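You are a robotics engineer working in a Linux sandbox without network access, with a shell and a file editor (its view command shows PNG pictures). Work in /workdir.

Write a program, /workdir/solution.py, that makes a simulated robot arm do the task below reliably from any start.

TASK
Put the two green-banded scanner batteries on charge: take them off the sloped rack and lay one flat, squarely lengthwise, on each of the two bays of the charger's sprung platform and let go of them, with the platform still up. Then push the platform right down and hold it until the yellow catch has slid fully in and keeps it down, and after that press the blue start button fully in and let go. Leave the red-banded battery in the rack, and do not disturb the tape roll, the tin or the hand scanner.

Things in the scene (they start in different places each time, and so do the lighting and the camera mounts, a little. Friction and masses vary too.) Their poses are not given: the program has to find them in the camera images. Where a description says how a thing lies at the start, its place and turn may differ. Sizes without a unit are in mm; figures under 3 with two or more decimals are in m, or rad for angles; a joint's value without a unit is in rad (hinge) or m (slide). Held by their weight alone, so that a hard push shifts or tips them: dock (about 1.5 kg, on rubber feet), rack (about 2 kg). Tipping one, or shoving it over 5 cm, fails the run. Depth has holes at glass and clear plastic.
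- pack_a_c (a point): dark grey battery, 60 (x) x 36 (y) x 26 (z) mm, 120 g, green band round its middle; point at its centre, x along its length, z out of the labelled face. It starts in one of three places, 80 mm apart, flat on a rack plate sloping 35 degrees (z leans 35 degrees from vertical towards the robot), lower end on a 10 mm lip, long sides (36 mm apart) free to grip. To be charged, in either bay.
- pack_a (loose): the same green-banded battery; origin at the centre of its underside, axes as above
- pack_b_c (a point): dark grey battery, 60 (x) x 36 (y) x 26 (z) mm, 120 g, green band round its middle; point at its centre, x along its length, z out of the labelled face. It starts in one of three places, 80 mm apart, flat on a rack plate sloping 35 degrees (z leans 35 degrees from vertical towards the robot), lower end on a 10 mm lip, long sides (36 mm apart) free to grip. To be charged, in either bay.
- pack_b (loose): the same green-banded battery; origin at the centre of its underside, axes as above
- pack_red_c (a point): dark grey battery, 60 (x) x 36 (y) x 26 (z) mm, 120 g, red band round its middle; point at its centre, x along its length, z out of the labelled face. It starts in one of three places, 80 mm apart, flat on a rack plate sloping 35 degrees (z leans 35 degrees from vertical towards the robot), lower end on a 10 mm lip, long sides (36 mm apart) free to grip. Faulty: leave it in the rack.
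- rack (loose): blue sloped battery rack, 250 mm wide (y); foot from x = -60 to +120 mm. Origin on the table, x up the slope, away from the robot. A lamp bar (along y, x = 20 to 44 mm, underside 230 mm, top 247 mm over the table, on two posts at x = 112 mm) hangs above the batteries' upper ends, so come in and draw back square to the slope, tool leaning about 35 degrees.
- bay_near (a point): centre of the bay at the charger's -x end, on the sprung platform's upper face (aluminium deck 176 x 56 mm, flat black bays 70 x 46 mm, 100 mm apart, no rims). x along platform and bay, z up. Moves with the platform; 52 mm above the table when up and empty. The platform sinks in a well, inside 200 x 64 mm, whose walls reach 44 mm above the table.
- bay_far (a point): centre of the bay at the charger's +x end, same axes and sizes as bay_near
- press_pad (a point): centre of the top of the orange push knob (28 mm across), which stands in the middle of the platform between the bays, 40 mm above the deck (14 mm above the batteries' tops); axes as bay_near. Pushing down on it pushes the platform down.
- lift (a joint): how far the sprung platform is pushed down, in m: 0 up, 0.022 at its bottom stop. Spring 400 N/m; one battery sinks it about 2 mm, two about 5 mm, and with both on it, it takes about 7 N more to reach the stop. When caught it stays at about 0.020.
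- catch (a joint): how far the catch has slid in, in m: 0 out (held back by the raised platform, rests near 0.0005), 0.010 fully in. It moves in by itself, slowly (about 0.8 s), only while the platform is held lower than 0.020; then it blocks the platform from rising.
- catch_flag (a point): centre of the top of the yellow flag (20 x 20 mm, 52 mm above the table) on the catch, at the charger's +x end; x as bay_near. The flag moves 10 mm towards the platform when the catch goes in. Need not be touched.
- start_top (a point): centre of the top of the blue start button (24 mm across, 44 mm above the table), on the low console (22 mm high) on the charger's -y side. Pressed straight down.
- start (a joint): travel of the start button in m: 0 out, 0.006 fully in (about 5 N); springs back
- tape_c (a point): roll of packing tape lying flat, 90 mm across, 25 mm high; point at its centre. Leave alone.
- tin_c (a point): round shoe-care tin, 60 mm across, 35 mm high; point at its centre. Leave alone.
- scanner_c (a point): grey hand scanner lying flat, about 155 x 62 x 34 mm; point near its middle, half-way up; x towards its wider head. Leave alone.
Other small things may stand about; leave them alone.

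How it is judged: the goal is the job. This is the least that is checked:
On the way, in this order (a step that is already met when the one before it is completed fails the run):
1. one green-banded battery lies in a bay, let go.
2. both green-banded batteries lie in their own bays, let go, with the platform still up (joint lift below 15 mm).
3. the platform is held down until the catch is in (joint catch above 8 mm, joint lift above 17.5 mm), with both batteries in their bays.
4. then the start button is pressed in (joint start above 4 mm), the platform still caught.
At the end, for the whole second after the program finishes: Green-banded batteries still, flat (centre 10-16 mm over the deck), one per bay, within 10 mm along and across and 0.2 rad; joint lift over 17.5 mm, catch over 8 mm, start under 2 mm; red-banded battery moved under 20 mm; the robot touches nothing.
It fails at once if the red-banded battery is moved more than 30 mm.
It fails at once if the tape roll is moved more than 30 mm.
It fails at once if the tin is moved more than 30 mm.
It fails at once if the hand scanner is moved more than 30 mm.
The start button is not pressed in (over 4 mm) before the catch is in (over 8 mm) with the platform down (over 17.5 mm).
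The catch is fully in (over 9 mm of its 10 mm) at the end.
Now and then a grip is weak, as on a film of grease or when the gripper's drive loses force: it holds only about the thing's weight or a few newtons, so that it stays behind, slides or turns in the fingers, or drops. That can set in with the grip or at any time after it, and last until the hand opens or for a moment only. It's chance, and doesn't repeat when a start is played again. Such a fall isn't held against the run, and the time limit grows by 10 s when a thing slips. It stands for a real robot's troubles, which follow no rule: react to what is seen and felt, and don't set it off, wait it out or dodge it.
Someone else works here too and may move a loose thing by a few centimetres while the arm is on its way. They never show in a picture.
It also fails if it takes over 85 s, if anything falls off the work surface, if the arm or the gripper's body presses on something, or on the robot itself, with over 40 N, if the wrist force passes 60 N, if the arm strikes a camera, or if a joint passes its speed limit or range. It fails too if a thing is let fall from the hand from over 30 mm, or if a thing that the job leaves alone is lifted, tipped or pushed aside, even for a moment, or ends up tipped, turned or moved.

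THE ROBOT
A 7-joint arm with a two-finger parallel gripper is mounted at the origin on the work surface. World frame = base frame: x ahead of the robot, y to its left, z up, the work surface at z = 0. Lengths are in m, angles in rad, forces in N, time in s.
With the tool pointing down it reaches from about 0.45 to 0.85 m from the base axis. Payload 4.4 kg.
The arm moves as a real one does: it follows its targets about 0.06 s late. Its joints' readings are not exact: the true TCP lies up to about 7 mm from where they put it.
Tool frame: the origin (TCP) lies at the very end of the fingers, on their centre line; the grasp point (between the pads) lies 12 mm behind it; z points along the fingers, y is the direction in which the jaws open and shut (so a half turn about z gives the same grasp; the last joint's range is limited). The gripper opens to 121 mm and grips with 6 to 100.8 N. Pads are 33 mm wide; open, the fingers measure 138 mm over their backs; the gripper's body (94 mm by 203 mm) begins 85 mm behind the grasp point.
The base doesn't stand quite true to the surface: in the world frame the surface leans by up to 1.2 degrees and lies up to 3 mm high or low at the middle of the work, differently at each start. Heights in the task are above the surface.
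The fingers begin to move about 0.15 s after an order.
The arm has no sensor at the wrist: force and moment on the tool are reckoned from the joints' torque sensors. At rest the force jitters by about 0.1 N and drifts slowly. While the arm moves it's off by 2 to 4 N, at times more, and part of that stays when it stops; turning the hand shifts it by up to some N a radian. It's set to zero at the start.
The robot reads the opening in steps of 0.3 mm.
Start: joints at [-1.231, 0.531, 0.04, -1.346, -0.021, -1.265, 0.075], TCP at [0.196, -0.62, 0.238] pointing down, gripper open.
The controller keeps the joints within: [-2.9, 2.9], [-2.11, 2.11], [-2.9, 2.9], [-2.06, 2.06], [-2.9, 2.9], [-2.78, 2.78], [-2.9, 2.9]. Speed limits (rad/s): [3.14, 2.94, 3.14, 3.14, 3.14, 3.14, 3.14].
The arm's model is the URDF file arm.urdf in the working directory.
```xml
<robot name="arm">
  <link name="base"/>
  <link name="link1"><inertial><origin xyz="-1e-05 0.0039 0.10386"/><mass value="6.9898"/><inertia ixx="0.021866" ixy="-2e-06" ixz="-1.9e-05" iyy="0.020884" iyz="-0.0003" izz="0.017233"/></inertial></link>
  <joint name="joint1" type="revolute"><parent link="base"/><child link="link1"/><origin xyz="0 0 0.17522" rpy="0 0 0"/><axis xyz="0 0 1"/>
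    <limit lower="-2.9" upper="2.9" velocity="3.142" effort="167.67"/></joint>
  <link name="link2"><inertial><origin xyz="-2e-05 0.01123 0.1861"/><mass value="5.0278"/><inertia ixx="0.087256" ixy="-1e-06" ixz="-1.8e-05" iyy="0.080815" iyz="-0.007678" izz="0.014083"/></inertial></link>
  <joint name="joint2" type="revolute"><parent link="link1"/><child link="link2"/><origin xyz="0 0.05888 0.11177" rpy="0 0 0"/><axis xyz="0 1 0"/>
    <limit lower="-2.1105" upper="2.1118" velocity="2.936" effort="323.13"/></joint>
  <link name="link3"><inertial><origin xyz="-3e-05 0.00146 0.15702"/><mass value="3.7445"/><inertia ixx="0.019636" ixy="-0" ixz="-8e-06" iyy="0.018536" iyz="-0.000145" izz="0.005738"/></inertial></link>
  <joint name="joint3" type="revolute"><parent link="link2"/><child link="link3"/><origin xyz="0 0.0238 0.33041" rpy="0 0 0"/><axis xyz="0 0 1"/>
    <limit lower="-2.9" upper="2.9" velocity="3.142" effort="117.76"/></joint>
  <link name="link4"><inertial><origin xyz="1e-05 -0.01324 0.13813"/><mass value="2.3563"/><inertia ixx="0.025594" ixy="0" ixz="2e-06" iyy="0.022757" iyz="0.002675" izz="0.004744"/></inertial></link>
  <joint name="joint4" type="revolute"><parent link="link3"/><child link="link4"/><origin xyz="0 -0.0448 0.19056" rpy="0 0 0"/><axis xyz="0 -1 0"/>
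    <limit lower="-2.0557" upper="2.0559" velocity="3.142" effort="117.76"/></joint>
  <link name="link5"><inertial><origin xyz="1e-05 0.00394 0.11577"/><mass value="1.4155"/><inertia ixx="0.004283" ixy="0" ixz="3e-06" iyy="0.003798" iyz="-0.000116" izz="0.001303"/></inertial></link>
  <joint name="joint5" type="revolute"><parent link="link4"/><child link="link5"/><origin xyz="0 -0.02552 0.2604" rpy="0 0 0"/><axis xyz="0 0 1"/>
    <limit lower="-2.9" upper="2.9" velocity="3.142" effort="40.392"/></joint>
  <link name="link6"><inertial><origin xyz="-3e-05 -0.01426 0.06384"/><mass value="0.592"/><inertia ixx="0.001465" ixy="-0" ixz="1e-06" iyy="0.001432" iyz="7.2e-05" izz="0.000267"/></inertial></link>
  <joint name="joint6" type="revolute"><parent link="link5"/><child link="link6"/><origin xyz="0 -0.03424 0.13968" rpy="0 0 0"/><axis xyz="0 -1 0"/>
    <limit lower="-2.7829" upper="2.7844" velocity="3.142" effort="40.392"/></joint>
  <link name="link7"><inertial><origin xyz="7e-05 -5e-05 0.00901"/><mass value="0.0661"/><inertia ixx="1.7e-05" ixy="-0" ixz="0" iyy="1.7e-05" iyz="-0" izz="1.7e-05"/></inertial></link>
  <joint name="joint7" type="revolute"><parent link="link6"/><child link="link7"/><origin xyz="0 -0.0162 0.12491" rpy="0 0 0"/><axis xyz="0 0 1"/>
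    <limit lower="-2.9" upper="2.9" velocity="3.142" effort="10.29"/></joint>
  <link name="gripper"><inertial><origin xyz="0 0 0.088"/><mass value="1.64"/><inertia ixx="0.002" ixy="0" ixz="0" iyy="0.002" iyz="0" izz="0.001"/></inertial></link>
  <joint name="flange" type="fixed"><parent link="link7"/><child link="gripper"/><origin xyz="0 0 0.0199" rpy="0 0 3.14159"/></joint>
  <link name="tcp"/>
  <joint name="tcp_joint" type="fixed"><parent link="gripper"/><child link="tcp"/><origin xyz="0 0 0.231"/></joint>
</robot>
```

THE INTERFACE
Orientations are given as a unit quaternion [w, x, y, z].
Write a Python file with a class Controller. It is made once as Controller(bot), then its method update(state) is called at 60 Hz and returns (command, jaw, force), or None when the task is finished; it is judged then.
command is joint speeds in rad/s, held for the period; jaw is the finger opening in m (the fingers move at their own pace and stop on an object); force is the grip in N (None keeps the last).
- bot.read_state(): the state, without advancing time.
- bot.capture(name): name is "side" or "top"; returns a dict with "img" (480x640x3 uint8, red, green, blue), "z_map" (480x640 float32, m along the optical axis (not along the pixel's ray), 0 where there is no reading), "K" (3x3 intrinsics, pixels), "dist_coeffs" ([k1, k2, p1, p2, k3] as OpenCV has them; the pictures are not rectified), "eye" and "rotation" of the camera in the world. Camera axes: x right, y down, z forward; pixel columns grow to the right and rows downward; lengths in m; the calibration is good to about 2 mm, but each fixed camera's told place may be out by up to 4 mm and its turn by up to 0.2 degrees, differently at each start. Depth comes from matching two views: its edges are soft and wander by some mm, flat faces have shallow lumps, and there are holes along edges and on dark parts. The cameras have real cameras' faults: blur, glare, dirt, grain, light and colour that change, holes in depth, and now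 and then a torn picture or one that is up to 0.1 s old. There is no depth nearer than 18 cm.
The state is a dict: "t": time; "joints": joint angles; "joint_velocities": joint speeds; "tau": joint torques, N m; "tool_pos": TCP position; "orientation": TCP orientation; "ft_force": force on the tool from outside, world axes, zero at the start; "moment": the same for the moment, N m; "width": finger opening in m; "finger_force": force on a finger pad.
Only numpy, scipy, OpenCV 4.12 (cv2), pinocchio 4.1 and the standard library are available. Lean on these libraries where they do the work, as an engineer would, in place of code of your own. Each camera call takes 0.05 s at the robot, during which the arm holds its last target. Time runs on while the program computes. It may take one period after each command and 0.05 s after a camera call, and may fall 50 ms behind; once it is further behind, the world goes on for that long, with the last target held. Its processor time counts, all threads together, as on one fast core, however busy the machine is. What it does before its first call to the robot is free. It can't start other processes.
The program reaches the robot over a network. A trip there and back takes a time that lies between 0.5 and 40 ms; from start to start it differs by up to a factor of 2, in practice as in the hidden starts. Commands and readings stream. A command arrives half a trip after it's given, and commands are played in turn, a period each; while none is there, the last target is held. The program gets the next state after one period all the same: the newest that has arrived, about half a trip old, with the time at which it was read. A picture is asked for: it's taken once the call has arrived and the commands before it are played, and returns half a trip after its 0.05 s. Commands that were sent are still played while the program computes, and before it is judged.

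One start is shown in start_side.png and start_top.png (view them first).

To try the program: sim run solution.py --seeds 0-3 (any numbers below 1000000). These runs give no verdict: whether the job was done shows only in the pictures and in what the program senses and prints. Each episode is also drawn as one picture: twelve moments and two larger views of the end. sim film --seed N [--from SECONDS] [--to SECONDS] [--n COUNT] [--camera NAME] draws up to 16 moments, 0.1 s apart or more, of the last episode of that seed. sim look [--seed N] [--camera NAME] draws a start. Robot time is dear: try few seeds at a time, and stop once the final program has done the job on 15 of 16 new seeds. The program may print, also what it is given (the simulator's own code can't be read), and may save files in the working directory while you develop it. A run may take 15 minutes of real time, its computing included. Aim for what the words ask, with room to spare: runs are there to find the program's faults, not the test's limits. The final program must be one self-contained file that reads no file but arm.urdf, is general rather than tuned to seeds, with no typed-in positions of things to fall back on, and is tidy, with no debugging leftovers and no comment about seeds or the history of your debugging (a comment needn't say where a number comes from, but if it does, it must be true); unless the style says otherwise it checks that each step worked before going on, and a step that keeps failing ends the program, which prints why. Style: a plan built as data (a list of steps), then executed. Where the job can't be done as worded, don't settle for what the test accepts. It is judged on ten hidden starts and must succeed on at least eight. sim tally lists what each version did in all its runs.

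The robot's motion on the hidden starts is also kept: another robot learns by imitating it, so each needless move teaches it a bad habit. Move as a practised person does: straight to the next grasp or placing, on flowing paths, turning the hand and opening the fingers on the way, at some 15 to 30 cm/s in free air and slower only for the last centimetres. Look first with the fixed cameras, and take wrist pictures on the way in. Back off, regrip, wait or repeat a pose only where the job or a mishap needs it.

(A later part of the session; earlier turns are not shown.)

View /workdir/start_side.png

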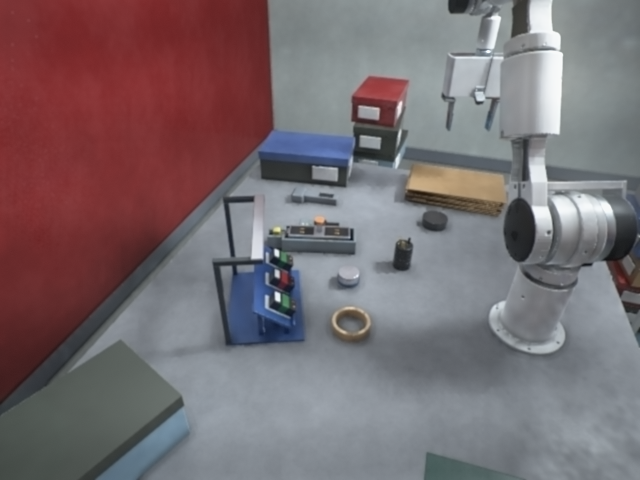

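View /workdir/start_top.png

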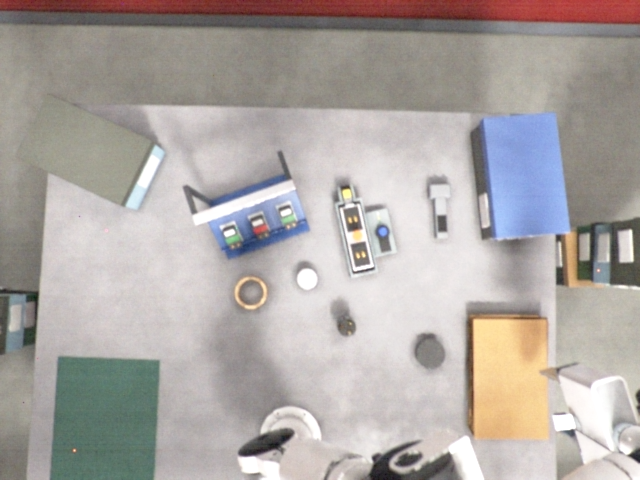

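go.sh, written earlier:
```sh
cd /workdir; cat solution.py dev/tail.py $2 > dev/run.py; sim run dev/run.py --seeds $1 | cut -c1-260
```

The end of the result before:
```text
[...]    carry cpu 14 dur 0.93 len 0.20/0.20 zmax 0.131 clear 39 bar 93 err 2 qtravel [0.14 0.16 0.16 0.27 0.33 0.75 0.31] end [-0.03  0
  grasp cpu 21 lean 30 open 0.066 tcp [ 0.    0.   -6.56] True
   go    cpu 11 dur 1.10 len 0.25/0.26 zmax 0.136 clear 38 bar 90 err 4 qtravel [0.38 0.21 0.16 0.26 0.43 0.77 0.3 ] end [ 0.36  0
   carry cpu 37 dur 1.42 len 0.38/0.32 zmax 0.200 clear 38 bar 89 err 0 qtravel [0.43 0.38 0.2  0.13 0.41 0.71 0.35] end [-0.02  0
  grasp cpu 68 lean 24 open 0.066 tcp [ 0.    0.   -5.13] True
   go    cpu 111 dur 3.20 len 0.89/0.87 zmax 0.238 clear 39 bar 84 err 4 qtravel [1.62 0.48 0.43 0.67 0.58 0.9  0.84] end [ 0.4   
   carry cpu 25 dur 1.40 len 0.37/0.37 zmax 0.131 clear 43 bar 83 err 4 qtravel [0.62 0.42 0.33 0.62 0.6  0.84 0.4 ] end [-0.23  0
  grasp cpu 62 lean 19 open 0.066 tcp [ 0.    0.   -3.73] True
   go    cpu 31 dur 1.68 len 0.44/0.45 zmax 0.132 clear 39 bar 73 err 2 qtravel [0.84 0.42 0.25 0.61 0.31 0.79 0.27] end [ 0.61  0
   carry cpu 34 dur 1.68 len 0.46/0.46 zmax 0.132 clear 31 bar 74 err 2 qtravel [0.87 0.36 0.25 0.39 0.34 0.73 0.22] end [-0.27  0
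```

```bash
cd /workdir; mkdir -p old; mv data/r_* old/; time bash dev/go.sh 4-11
```

```text
seed 4: ran (24.87 s, 0.18 s of it while the program computed)
  peaks (forces smoothed over 0.04 s; joint_speed as a share of its limit): {'wrist_N': 18.34, 'joint_speed': 0.34}
  printed:
    [0.02]   grasp lean 34 open 0.066 [ 0.  0. -8.] direct
    [3.84] look offset [-1.8 -1.7 -3.1] flag 123.9
    [3.84]   packs ['[  0.9 469.   77.1] rot[  7.4 -34.5  23.4] d1', '[ 63.4 321.6  76.9] rot[  8.4 -34.3  26.6] d1']
    [7.24] look offset [-3.6  1.2 -4.8] flag 123.8
    [7.24]   in hand 17 19 [4.2 0.3 2. ] rot[ 0.  -8.1  0. ]
    [8.21]   grasp lean 34 open 0.066 [ 0.  0. -8.] direct
    [10.63] look offset [-1.9 -3.6 -3. ] flag 123.8
    [10.63]   packs ['[53.5 -0.7 60.4] rot[-0.  -0.   0.1] d4', '[  1.  467.9  77.6] rot[  7.9 -34.4  25.1] d1']
    [14.32] look offset [-4.   0.4 -4.2] flag 123.7
    [14.32]   in hand 20 21 [ 3.1 -0.9  1.3] rot[ 0.  -9.2  0. ]
    [16.28] look offset [-3.9  1.2 -5. ] flag 121.7
    [16.28]   packs ['[-47.8   0.5  59.7] rot[-0.  -0.  -1.1] d2', '[51.1  0.8 57.5] rot[-0.  -0.  -4.5] d4']
    [18.07]   push depth error 1.3
    [21.39]   push depth error 1.3
    [22.59] look offset [-3.4  1.7 -4.6] flag 113.5
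    [22.59]   packs ['[-47.5  -0.1  44.7] rot[-0.   0.   1.3] d15', '[50.9  0.3 42.8] rot[ 0.  -0.  -2.5] d15']
    Batteries on charge after 22.6 s.
    FINAL top: flag 114.4 ['[54.3 -1.7 42.9] rot[ 0.   0.  -0.4]', '[-48.4   0.2  43.4] rot[-0.  -0.  -0.7]']
    /workdir/data/r_45046.pkl
seed 5: ran (24.62 s, 0.2 s of it while the program computed)
  peaks (forces smoothed over 0.04 s; joint_speed as a share of its limit): {'wrist_N': 20.89, 'joint_speed': 0.45}
  printed:
    [0.02]   grasp lean 25 open 0.066 [ 0.   0.  -5.1] direct
    [3.82] look offset [-2.6 -2.5 -0.2] flag 121.8
    [3.82]   packs ['[ 43.7 404.1  77. ] rot[  2.3 -34.9   7.4] d1', '[ 64.2 244.8  76.9] rot[  2.  -35.    6.3] d1']
    [6.93] look offset [-5.2  0.5 -0.7] flag 121.6
    [6.93]   in hand 13 23 [ 3.3 -0.8  7.1] rot[ -0.  -18.3  -0. ]
    [7.90]   grasp lean 35 open 0.066 [ 0.  0. -8.] direct
    [10.33] look offset [-1.4 -4.5  0.1] flag 121.6
    [10.33]   packs ['[ 50.3 403.5  76.5] rot[  1.5 -35.    4.6] d1', '[52.   1.1 63.2] rot[-0.   0.   2.6] d2']
    [14.07] look offset [-4.8 -0.1 -1. ] flag 122.5
    [14.07]   in hand 2 21 [ 3.6 -0.5  3.1] rot[  0.  -26.4   0. ]
    [16.03] look offset [-4.5  1.  -1.6] flag 120.7
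    [16.03]   packs ['[-52.8   0.5  60.3] rot[0.  0.  1.9] d0', '[53.4  1.  60. ] rot[-0. -0.  5.] d4']
    [17.82]   push depth error 1.3
    [21.17]   push depth error 1.4
    [22.36] look offset [-4.1  1.7  0.1] flag 112.1
    [22.36]   packs ['[-52.7   2.3  46.4] rot[ 0.  -0.  -2.8] d14', '[52.9  0.6 45.4] rot[-0.  -0.   1.6] d15']
    Batteries on charge after 22.4 s.
    FINAL top: flag 114.0 ['[53.3  1.1 43.1] rot[-0.  -0.   5.1]', '[-51.3   0.8  43.8] rot[0.  0.  4.2]']
    /workdir/data/r_44452.pkl
seed 6: ran (23.87 s, 0.17 s of it while the program computed)
  peaks (forces smoothed over 0.04 s; joint_speed as a share of its limit): {'wrist_N': 22.7, 'joint_speed': 0.39}
  printed:
    [0.01]   grasp lean 29 open 0.066 [ 0.   0.  -6.6] direct
    [3.83] look offset [-3.7  2.   2.4] flag 121.7
    [3.83]   packs ['[ 94.1 392.9  76.6] rot[  6.1 -34.6  19.4] d1', '[148.8 242.5  77.6] rot[  7.1 -34.5  22.6] d2']
    [6.85] look offset [-6.5  2.5  1.8] flag 122.4
    [6.85]   in hand 26 33 [ 3.8 -1.   6.5] rot[ -0.  -12.5  -0. ]
    [7.83]   grasp lean 29 open 0.066 [ 0.   0.  -6.6] direct
    [9.95] look offset [-2.5 -0.2  1.6] flag 122.4
    [9.95]   packs ['[ 92.  393.8  77.4] rot[  6.6 -34.6  20.8] d1', '[53.6  0.2 61.8] rot[ 0.  -0.  -1.4] d4']
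    [13.71] look offset [-6.5  3.1  2.7] flag 121.1
    [13.71]   in hand 17 31 [ 3.8 -1.4  4.3] rot[ -0.  -10.1   0. ]
    [15.69] look offset [-6.6  3.2  2.7] flag 121.8
    [15.69]   packs ['[-44.9   0.3  59.7] rot[-0.  0. -0.] d5', '[52.1  2.  59.9] rot[ 0.  -0.  -6.9] d4']
    [17.26]   push depth error -0.2
    [20.42]   push depth error 0.2
    [21.60] look offset [-6.3  3.9  3.3] flag 113.3
    [21.60]   packs ['[-45.2   1.9  46.4] rot[ 0.  -0.  -3.4] d14', '[54.   1.6 45.3] rot[-0.   0.  -2.2] d15']
    Batteries on charge after 21.6 s.
    FINAL top: flag 115.0 ['[54.2 -0.1 43.2] rot[-0.  -0.  -1.2]', '[-46.3  -0.8  43.6] rot[ 0.  -0.  -4.3]']
    /workdir/data/r_48972.pkl
seed 7: ran (24.55 s, 0.2 s of it while the program computed)
  peaks (forces smoothed over 0.04 s; joint_speed as a share of its limit): {'wrist_N': 22.23, 'joint_speed': 0.37}
  printed:
    [0.02]   grasp lean 21 open 0.066 [ 0.   0.  -3.7] direct
    [4.31] look offset [-1.4 -0.6  0.6] flag 122.7
    [4.31]   packs ['[-66.  402.9  75.5] rot[ 10.  -34.   31.6] d1', '[-20.5 336.2  77.3] rot[ 10.2 -34.   32.5] d1']
    [7.66] look offset [-3.7  1.6  1.6] flag 124.3
    [7.66]   in hand 43 50 [ 2.8 -0.5  4.1] rot[  0.  -10.1   0. ]
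    [8.64]   grasp lean 21 open 0.066 [ 0.   0.  -3.7] direct
    [11.08] look offset [-1.3 -1.   1.3] flag 124.3
    [11.08]   packs ['[-64.5 403.7  76.7] rot[ 10.  -34.   31.7] d1', '[51.9 -0.3 62. ] rot[ 0.  -0.  -0.3] d2']
    [14.53] look offset [-4.4  1.3  1.3] flag 123.9
    [14.53]   in hand 32 47 [ 5.3 -0.4  3.5] rot[ 0.   1.5 -0. ]
    [16.49] look offset [-4.5  1.2  2.6] flag 122.4
    [16.49]   packs ['[-50.5   1.9  60.1] rot[ 0.   0.  -2.6] d2', '[51.5  0.3 58.8] rot[-0.   0.  -1.9] d3']
    [17.99]   push depth error -1.1
    [21.04]   push depth error -0.8
    [22.23] look offset [-3.6  2.7  2.6] flag 114.1
    [22.23]   packs ['[51.5 -0.6 43.9] rot[-0. -0.  1.] d15', '[-50.4   1.3  44.9] rot[-0.   0.   3.8] d15']
    Batteries on charge after 22.2 s.
    FINAL top: flag 114.2 ['[52.  -0.9 43.6] rot[ 0.  -0.  -1.2]', '[-48.6   2.5  44.4] rot[ 0.   0.  -1.8]']
    /workdir/data/r_42098.pkl
seed 8: ran (22.34 s, 0.17 s of it while the program computed)
  peaks (forces smoothed over 0.04 s; joint_speed as a share of its limit): {'wrist_N': 23.82, 'joint_speed': 0.41}; upsets: ['dock was moved 16 mm at 2.6 s']
  printed:
    [0.01]   grasp lean 30 open 0.066 [ 0.   0.  -6.6] direct
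    [3.80] look offset [-5.1 -5.7  0.3] flag 123.5
    [3.80]   packs ['[178.8 231.2  76.3] rot[  5.5 -34.7  17.5] d0', '[198.9 154.6  76.7] rot[  4.7 -34.8  15. ] d0']
    [6.65] look offset [-5.7 -6.4 -0.4] flag 123.9
    [6.65]   in hand 59 60 [2.2 0.5 2.2] rot[-0.  -3.4  0. ]
    [7.63]   grasp lean 30 open 0.066 [ 0.   0.  -6.6] direct
    [9.31] look offset [-4.1 -5.9 -0. ] flag 123.9
    [9.31]   packs ['[187.7 224.   77.3] rot[  4.3 -34.8  13.7] d1', '[48.2  1.3 61.7] rot[0.  0.  0.1] d2']
    [12.54] look offset [-5.1 -5.5  0.1] flag 122.3
    [12.54]   in hand 76 78 [ 1.8 -1.9  1.7] rot[-0.  -5.7  0. ]
    [14.51] look offset [-4.6 -5.4  1.4] flag 122.6
    [14.51]   packs ['[48.4  1.8 59.1] rot[-0.  -0.  -0.7] d3', '[-49.6   0.1  59.3] rot[ 0.  -0.  -3.6] d1']
    [15.91]   push depth error -1.8
    [18.87]   push depth error -1.4
    [20.03] look offset [-3.2 -5.1  1.3] flag 115.1
    [20.03]   packs ['[50.4  1.2 44.5] rot[0.  0.  0.1] d15', '[-48.8  -0.1  45.2] rot[ 0.   0.  -5.1] d14']
    Batteries on charge after 20.0 s.
    FINAL top: flag 115.1 ['[50.9  0.  43.2] rot[0.  0.  0.4]', '[-49.   -1.3  43.6] rot[0.  0.  0.5]']
    /workdir/data/r_47471.pkl
seed 9: ran (24.61 s, 0.22 s of it while the program computed)
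  peaks (forces smoothed over 0.04 s; joint_speed as a share of its limit): {'wrist_N': 19.06, 'joint_speed': 0.39}; upsets: ['dock was moved 22 mm at 2.3 s']
  printed:
    [0.02]   grasp lean 24 open 0.066 [ 0.   0.  -5.1] direct
    [3.98] look offset [-0.8  2.1 -6.1] flag 123.3
    [3.98]   packs ['[106.8 463.3  77.9] rot[  6.5 -34.6  20.6] d1', '[134.  385.8  77.9] rot[  7.3 -34.5  23.1] d2']
    [7.32] look offset [-0.5  3.5 -5.4] flag 124.2
    [7.32]   in hand 83 82 [2.3 2.4 0.2] rot[ 0.  -9.9 -0. ]
    [8.30]   grasp lean 19 open 0.066 [ 0.   0.  -3.7] direct
    [10.72] look offset [-0.2  1.2 -5.4] flag 124.2
    [10.72]   packs ['[ 96.5 462.7  78.4] rot[  6.4 -34.6  20.4] d1', '[50.2  0.1 60.8] rot[-0.   0.  -4.9] d5']
    [14.41] look offset [-1.4  4.5 -6.4] flag 124.7
    [14.41]   in hand 47 48 [ 2.7 -1.5  1.3] rot[0.  1.3 0. ]
    [16.38] look offset [-0.9  4.4 -6.4] flag 123.9
    [16.38]   packs ['[52.8  2.7 59.2] rot[ 0.  -0.  -3.2] d5', '[-52.8  -1.3  58.6] rot[-0.   0.  -1.8] d2']
    [17.97]   push depth error -0.4
    [21.09]   push depth error -0.4
    [22.27] look offset [-0.2  5.1 -5. ] flag 114.6
    [22.27]   packs ['[-50.9   1.3  43.7] rot[-0.  -0.   1.4] d15', '[54.8  3.8 45.2] rot[-0.  -0.  -3.6] d14']
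    Batteries on charge after 22.3 s.
    FINAL top: flag 114.1 ['[51.2  1.4 44.3] rot[ 0.  -0.  -3.4]', '[-51.2   1.6  46.4] rot[-0.  -0.  -0.4]']
    /workdir/data/r_45995.pkl
seed 10: ran (33.67 s, 0.17 s of it while the program computed)
  peaks (forces smoothed over 0.04 s; joint_speed as a share of its limit): {'wrist_N': 19.21, 'joint_speed': 0.41}
  printed:
    [0.02]   grasp lean 24 open 0.066 [ 0.   0.  -5.1] direct
    [3.48] look offset [-2.8  1.9 -0.6] flag 123.1
    [3.48]   packs ['[-39.  285.6  76.7] rot[  9.2 -34.2  29.1] d1', '[ -0.3 215.9  76.5] rot[  9.7 -34.1  30.8] d1']
    [6.52] look offset [-6.6  2.1 -4.3] flag 123.2
    [6.52]   in hand -11 13 [ 6.8 -0.3  5. ] rot[-0.  -4.3 -0. ]
    [7.47]   grasp lean 19 open 0.066 [ 0.   0.  -3.7] direct
    [9.34] look offset [-2.5  2.  -1.7] flag 123.2
    [9.34]   packs ['[-38.4 285.7  76.8] rot[ 10.  -34.   31.8] d0', '[55.7  2.2 62.2] rot[ 0.   0.  -3.9] d5']
    [12.47] look offset [-5.8  3.5 -3. ] flag 121.8
    [12.47]   in hand 27 38 [ 6.2 -0.   2.6] rot[ 0.  -9.1 -0. ]
    [14.49] look offset [-5.9  2.8 -1.8] flag 124.0
    [14.49]   packs ['[-43.1  -0.   58.4] rot[-0.  -0.  -2.8] d6', '[58.1  2.6 58.9] rot[-0.  -0.   2.7] d4']
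    [14.64] look offset [-6.8  3.1 -3.4] flag 123.0
    [14.64]   packs ['[-43.    0.9  58.2] rot[ 0.  -0.  -1.7] d0', '[57.7  2.5 59.2] rot[-0.  -0.   0.6] d1']
    14.6 s, latch the platform: a battery does not lie square in its bay
    [14.64]   grasp lean 1 open 0.066 [ 0.  0. -8.] direct
    [15.33] look offset [-6.3  3.  -4.8] flag 123.8
    [15.33]   packs ['[-43.5   0.5  58.1] rot[-0.  -0.1 -0.4] d1', '[58.1  2.5 59.5] rot[-0.  -0.1  1.3] d0']
    [17.51] look offset [-5.2  3.3 -2.7] flag 124.0
    [17.51]   in hand 17 24 [-2.2 -2.3  5.4] rot[  0.  -46.3   0. ]
    [19.52] look offset [-5.2  2.6 -2.5] flag 121.5
    [19.52]   packs ['[47.9 -2.9 59.6] rot[-0.   0.  -3.3] d3', '[-43.4   0.5  58.4] rot[-0.   0.  -7.4] d1']
    [21.05]   push depth error -0.8
    [24.11]   push depth error -0.8
    [25.28] look offset [-6.   3.  -1.8] flag 112.6
    [25.28]   packs ['[-42.5   0.6  45. ] rot[-0.   0.  -1.7] d14', '[50.4 -1.3 45.9] rot[0.  0.  0.7] d14']
    25.3 s, withdraw and check: a battery has left its bay
    [26.77] look offset [-5.7  2.9 -2.6] flag 112.8
    [26.77]   packs ['[-42.6  -0.3  45.7] rot[-0.   0.  -3.1] d1', '[49.  -0.9 46.7] rot[-0.   0.  -1.1] d1']
    26.8 s, withdraw and check: a battery has left its bay
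    [28.27] look offset [-6.2  2.6 -2.6] flag 112.0
    [28.27]   packs ['[-40.6   0.3  46.1] rot[-0.  -0.   1.2] d2', '[50.8 -2.7 45.1] rot[ 0.   0.  -0.2] d3']
    28.3 s, withdraw and check: a battery has left its bay
    [29.77] look offset [-5.3  3.1 -0.8] flag 113.6
    [29.77]   packs ['[-42.3  -0.5  44.8] rot[0. 0. 3.] d2', '[49.4 -1.  45.8] rot[-0.   0.  -2.2] d2']
    29.8 s, withdraw and check: a battery has left its bay
    [31.32] look offset [-6.4  3.8 -2.2] flag 112.5
    [31.32]   packs ['[-44.1   2.4  44.7] rot[0.  0.  1.2] d2', '[49.1 -1.8 46.3] rot[-0.   0.  -2.5] d1']
    Batteries on charge after 31.3 s.
    FINAL top: flag 114.2 ['[47.4  0.  43.5] rot[-0.   0.  -2.5]', '[-42.6  -0.2  44.4] rot[ 0.  -0.  -1.9]']
    /workdir/data/r_48780.pkl
seed 11: ran (31.77 s, 0.22 s of it while the program computed)
  peaks (forces smoothed over 0.04 s; joint_speed as a share of its limit): {'wrist_N': 18.87, 'joint_speed': 0.43}
  printed:
    [0.02]   grasp lean 25 open 0.066 [ 0.   0.  -5.1] direct
    [4.36] look offset [ 1.  -5.6  0.8] flag 122.9
    [4.36]   packs ['[-150.2  503.2   78.1] rot[  7.1 -34.5  22.4] d1', '[-121.6  429.1   78.4] rot[  5.8 -34.7  18.4] d2']
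    [8.17] look offset [-0.3 -1.6  1.5] flag 124.0
    [8.17]   in hand 39 39 [ 4.   0.1 -2.1] rot[  0.  -12.9  -0. ]
    [9.15]   grasp lean 25 open 0.066 [ 0.   0.  -5.1] direct
    [11.96] look offset [ 2.  -5.8  1.3] flag 127.4
    [11.96]   packs ['[42.9 -1.  60.7] rot[ 0.  -0.   3.7] d5', '[-156.1  500.8   77.5] rot[  6.9 -34.5  21.8] d1']
    12.0 s, take a battery for the near bay: the other battery does not lie square in its bay
    [11.96]   grasp lean 0 open 0.066 [ 0.  0. -8.] direct
    [14.50] look offset [-1.3 -1.2 -0.9] flag 123.1
    [14.50]   packs ['[-151.3  503.9   77.3] rot[  6.7 -34.4  21.7] d1', '[53.6  2.1 59.8] rot[-0.1  0.1  2.4] d8']
    [14.50]   grasp lean 30 open 0.066 [ 0.   0.  -6.6] direct
    [17.07] look offset [ 1.5 -5.3  1.2] flag 122.2
    [17.07]   packs ['[-161.5  498.    76.7] rot[  6.2 -34.5  20. ] d3', '[53.4  0.6 59.8] rot[-0.1  0.1  3.3] UNSEEN']
    [21.23] look offset [-1.7 -0.4  0.9] flag 121.4
    [21.23]   in hand 33 38 [5.8 0.3 1.2] rot[ 0.  -3.2 -0. ]
    [23.26] look offset [-2.5 -1.4 -0.8] flag 120.9
    [23.26]   packs ['[-47.1   1.   57.5] rot[-0.   0.  -0.2] d4', '[53.5  0.4 56.7] rot[-0.   0.  -3.5] d3']
    [25.01]   push depth error 1.1
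    [28.32]   push depth error 1.2
    [29.51] look offset [-2.1 -1.   1.5] flag 113.9
    [29.51]   packs ['[-47.6  -0.   44.6] rot[-0.   0.   5.7] d13', '[53.9 -0.4 44.5] rot[0.  0.  1.5] d12']
    Batteries on charge after 29.5 s.
    FINAL top: flag 123.2 ['[-46.7  -2.7  45.6] rot[0.  0.  4.6]']
    /workdir/data/r_43246.pkl
seed 4 drawn, picture: /workdir/pics/film_28_4.png
seed 5 drawn, picture: /workdir/pics/film_28_5.png
seed 6 drawn, picture: /workdir/pics/film_28_6.png
seed 7 drawn, picture: /workdir/pics/film_28_7.png
seed 8 drawn, picture: /workdir/pics/film_28_8.png
seed 9 drawn, picture: /workdir/pics/film_28_9.png
seed 10 drawn, picture: /workdir/pics/film_28_10.png
seed 11 drawn, picture: /workdir/pics/film_28_11.png
8 run

real	3m51.460s
user	0m0.096s
sys	0m0.041s
```

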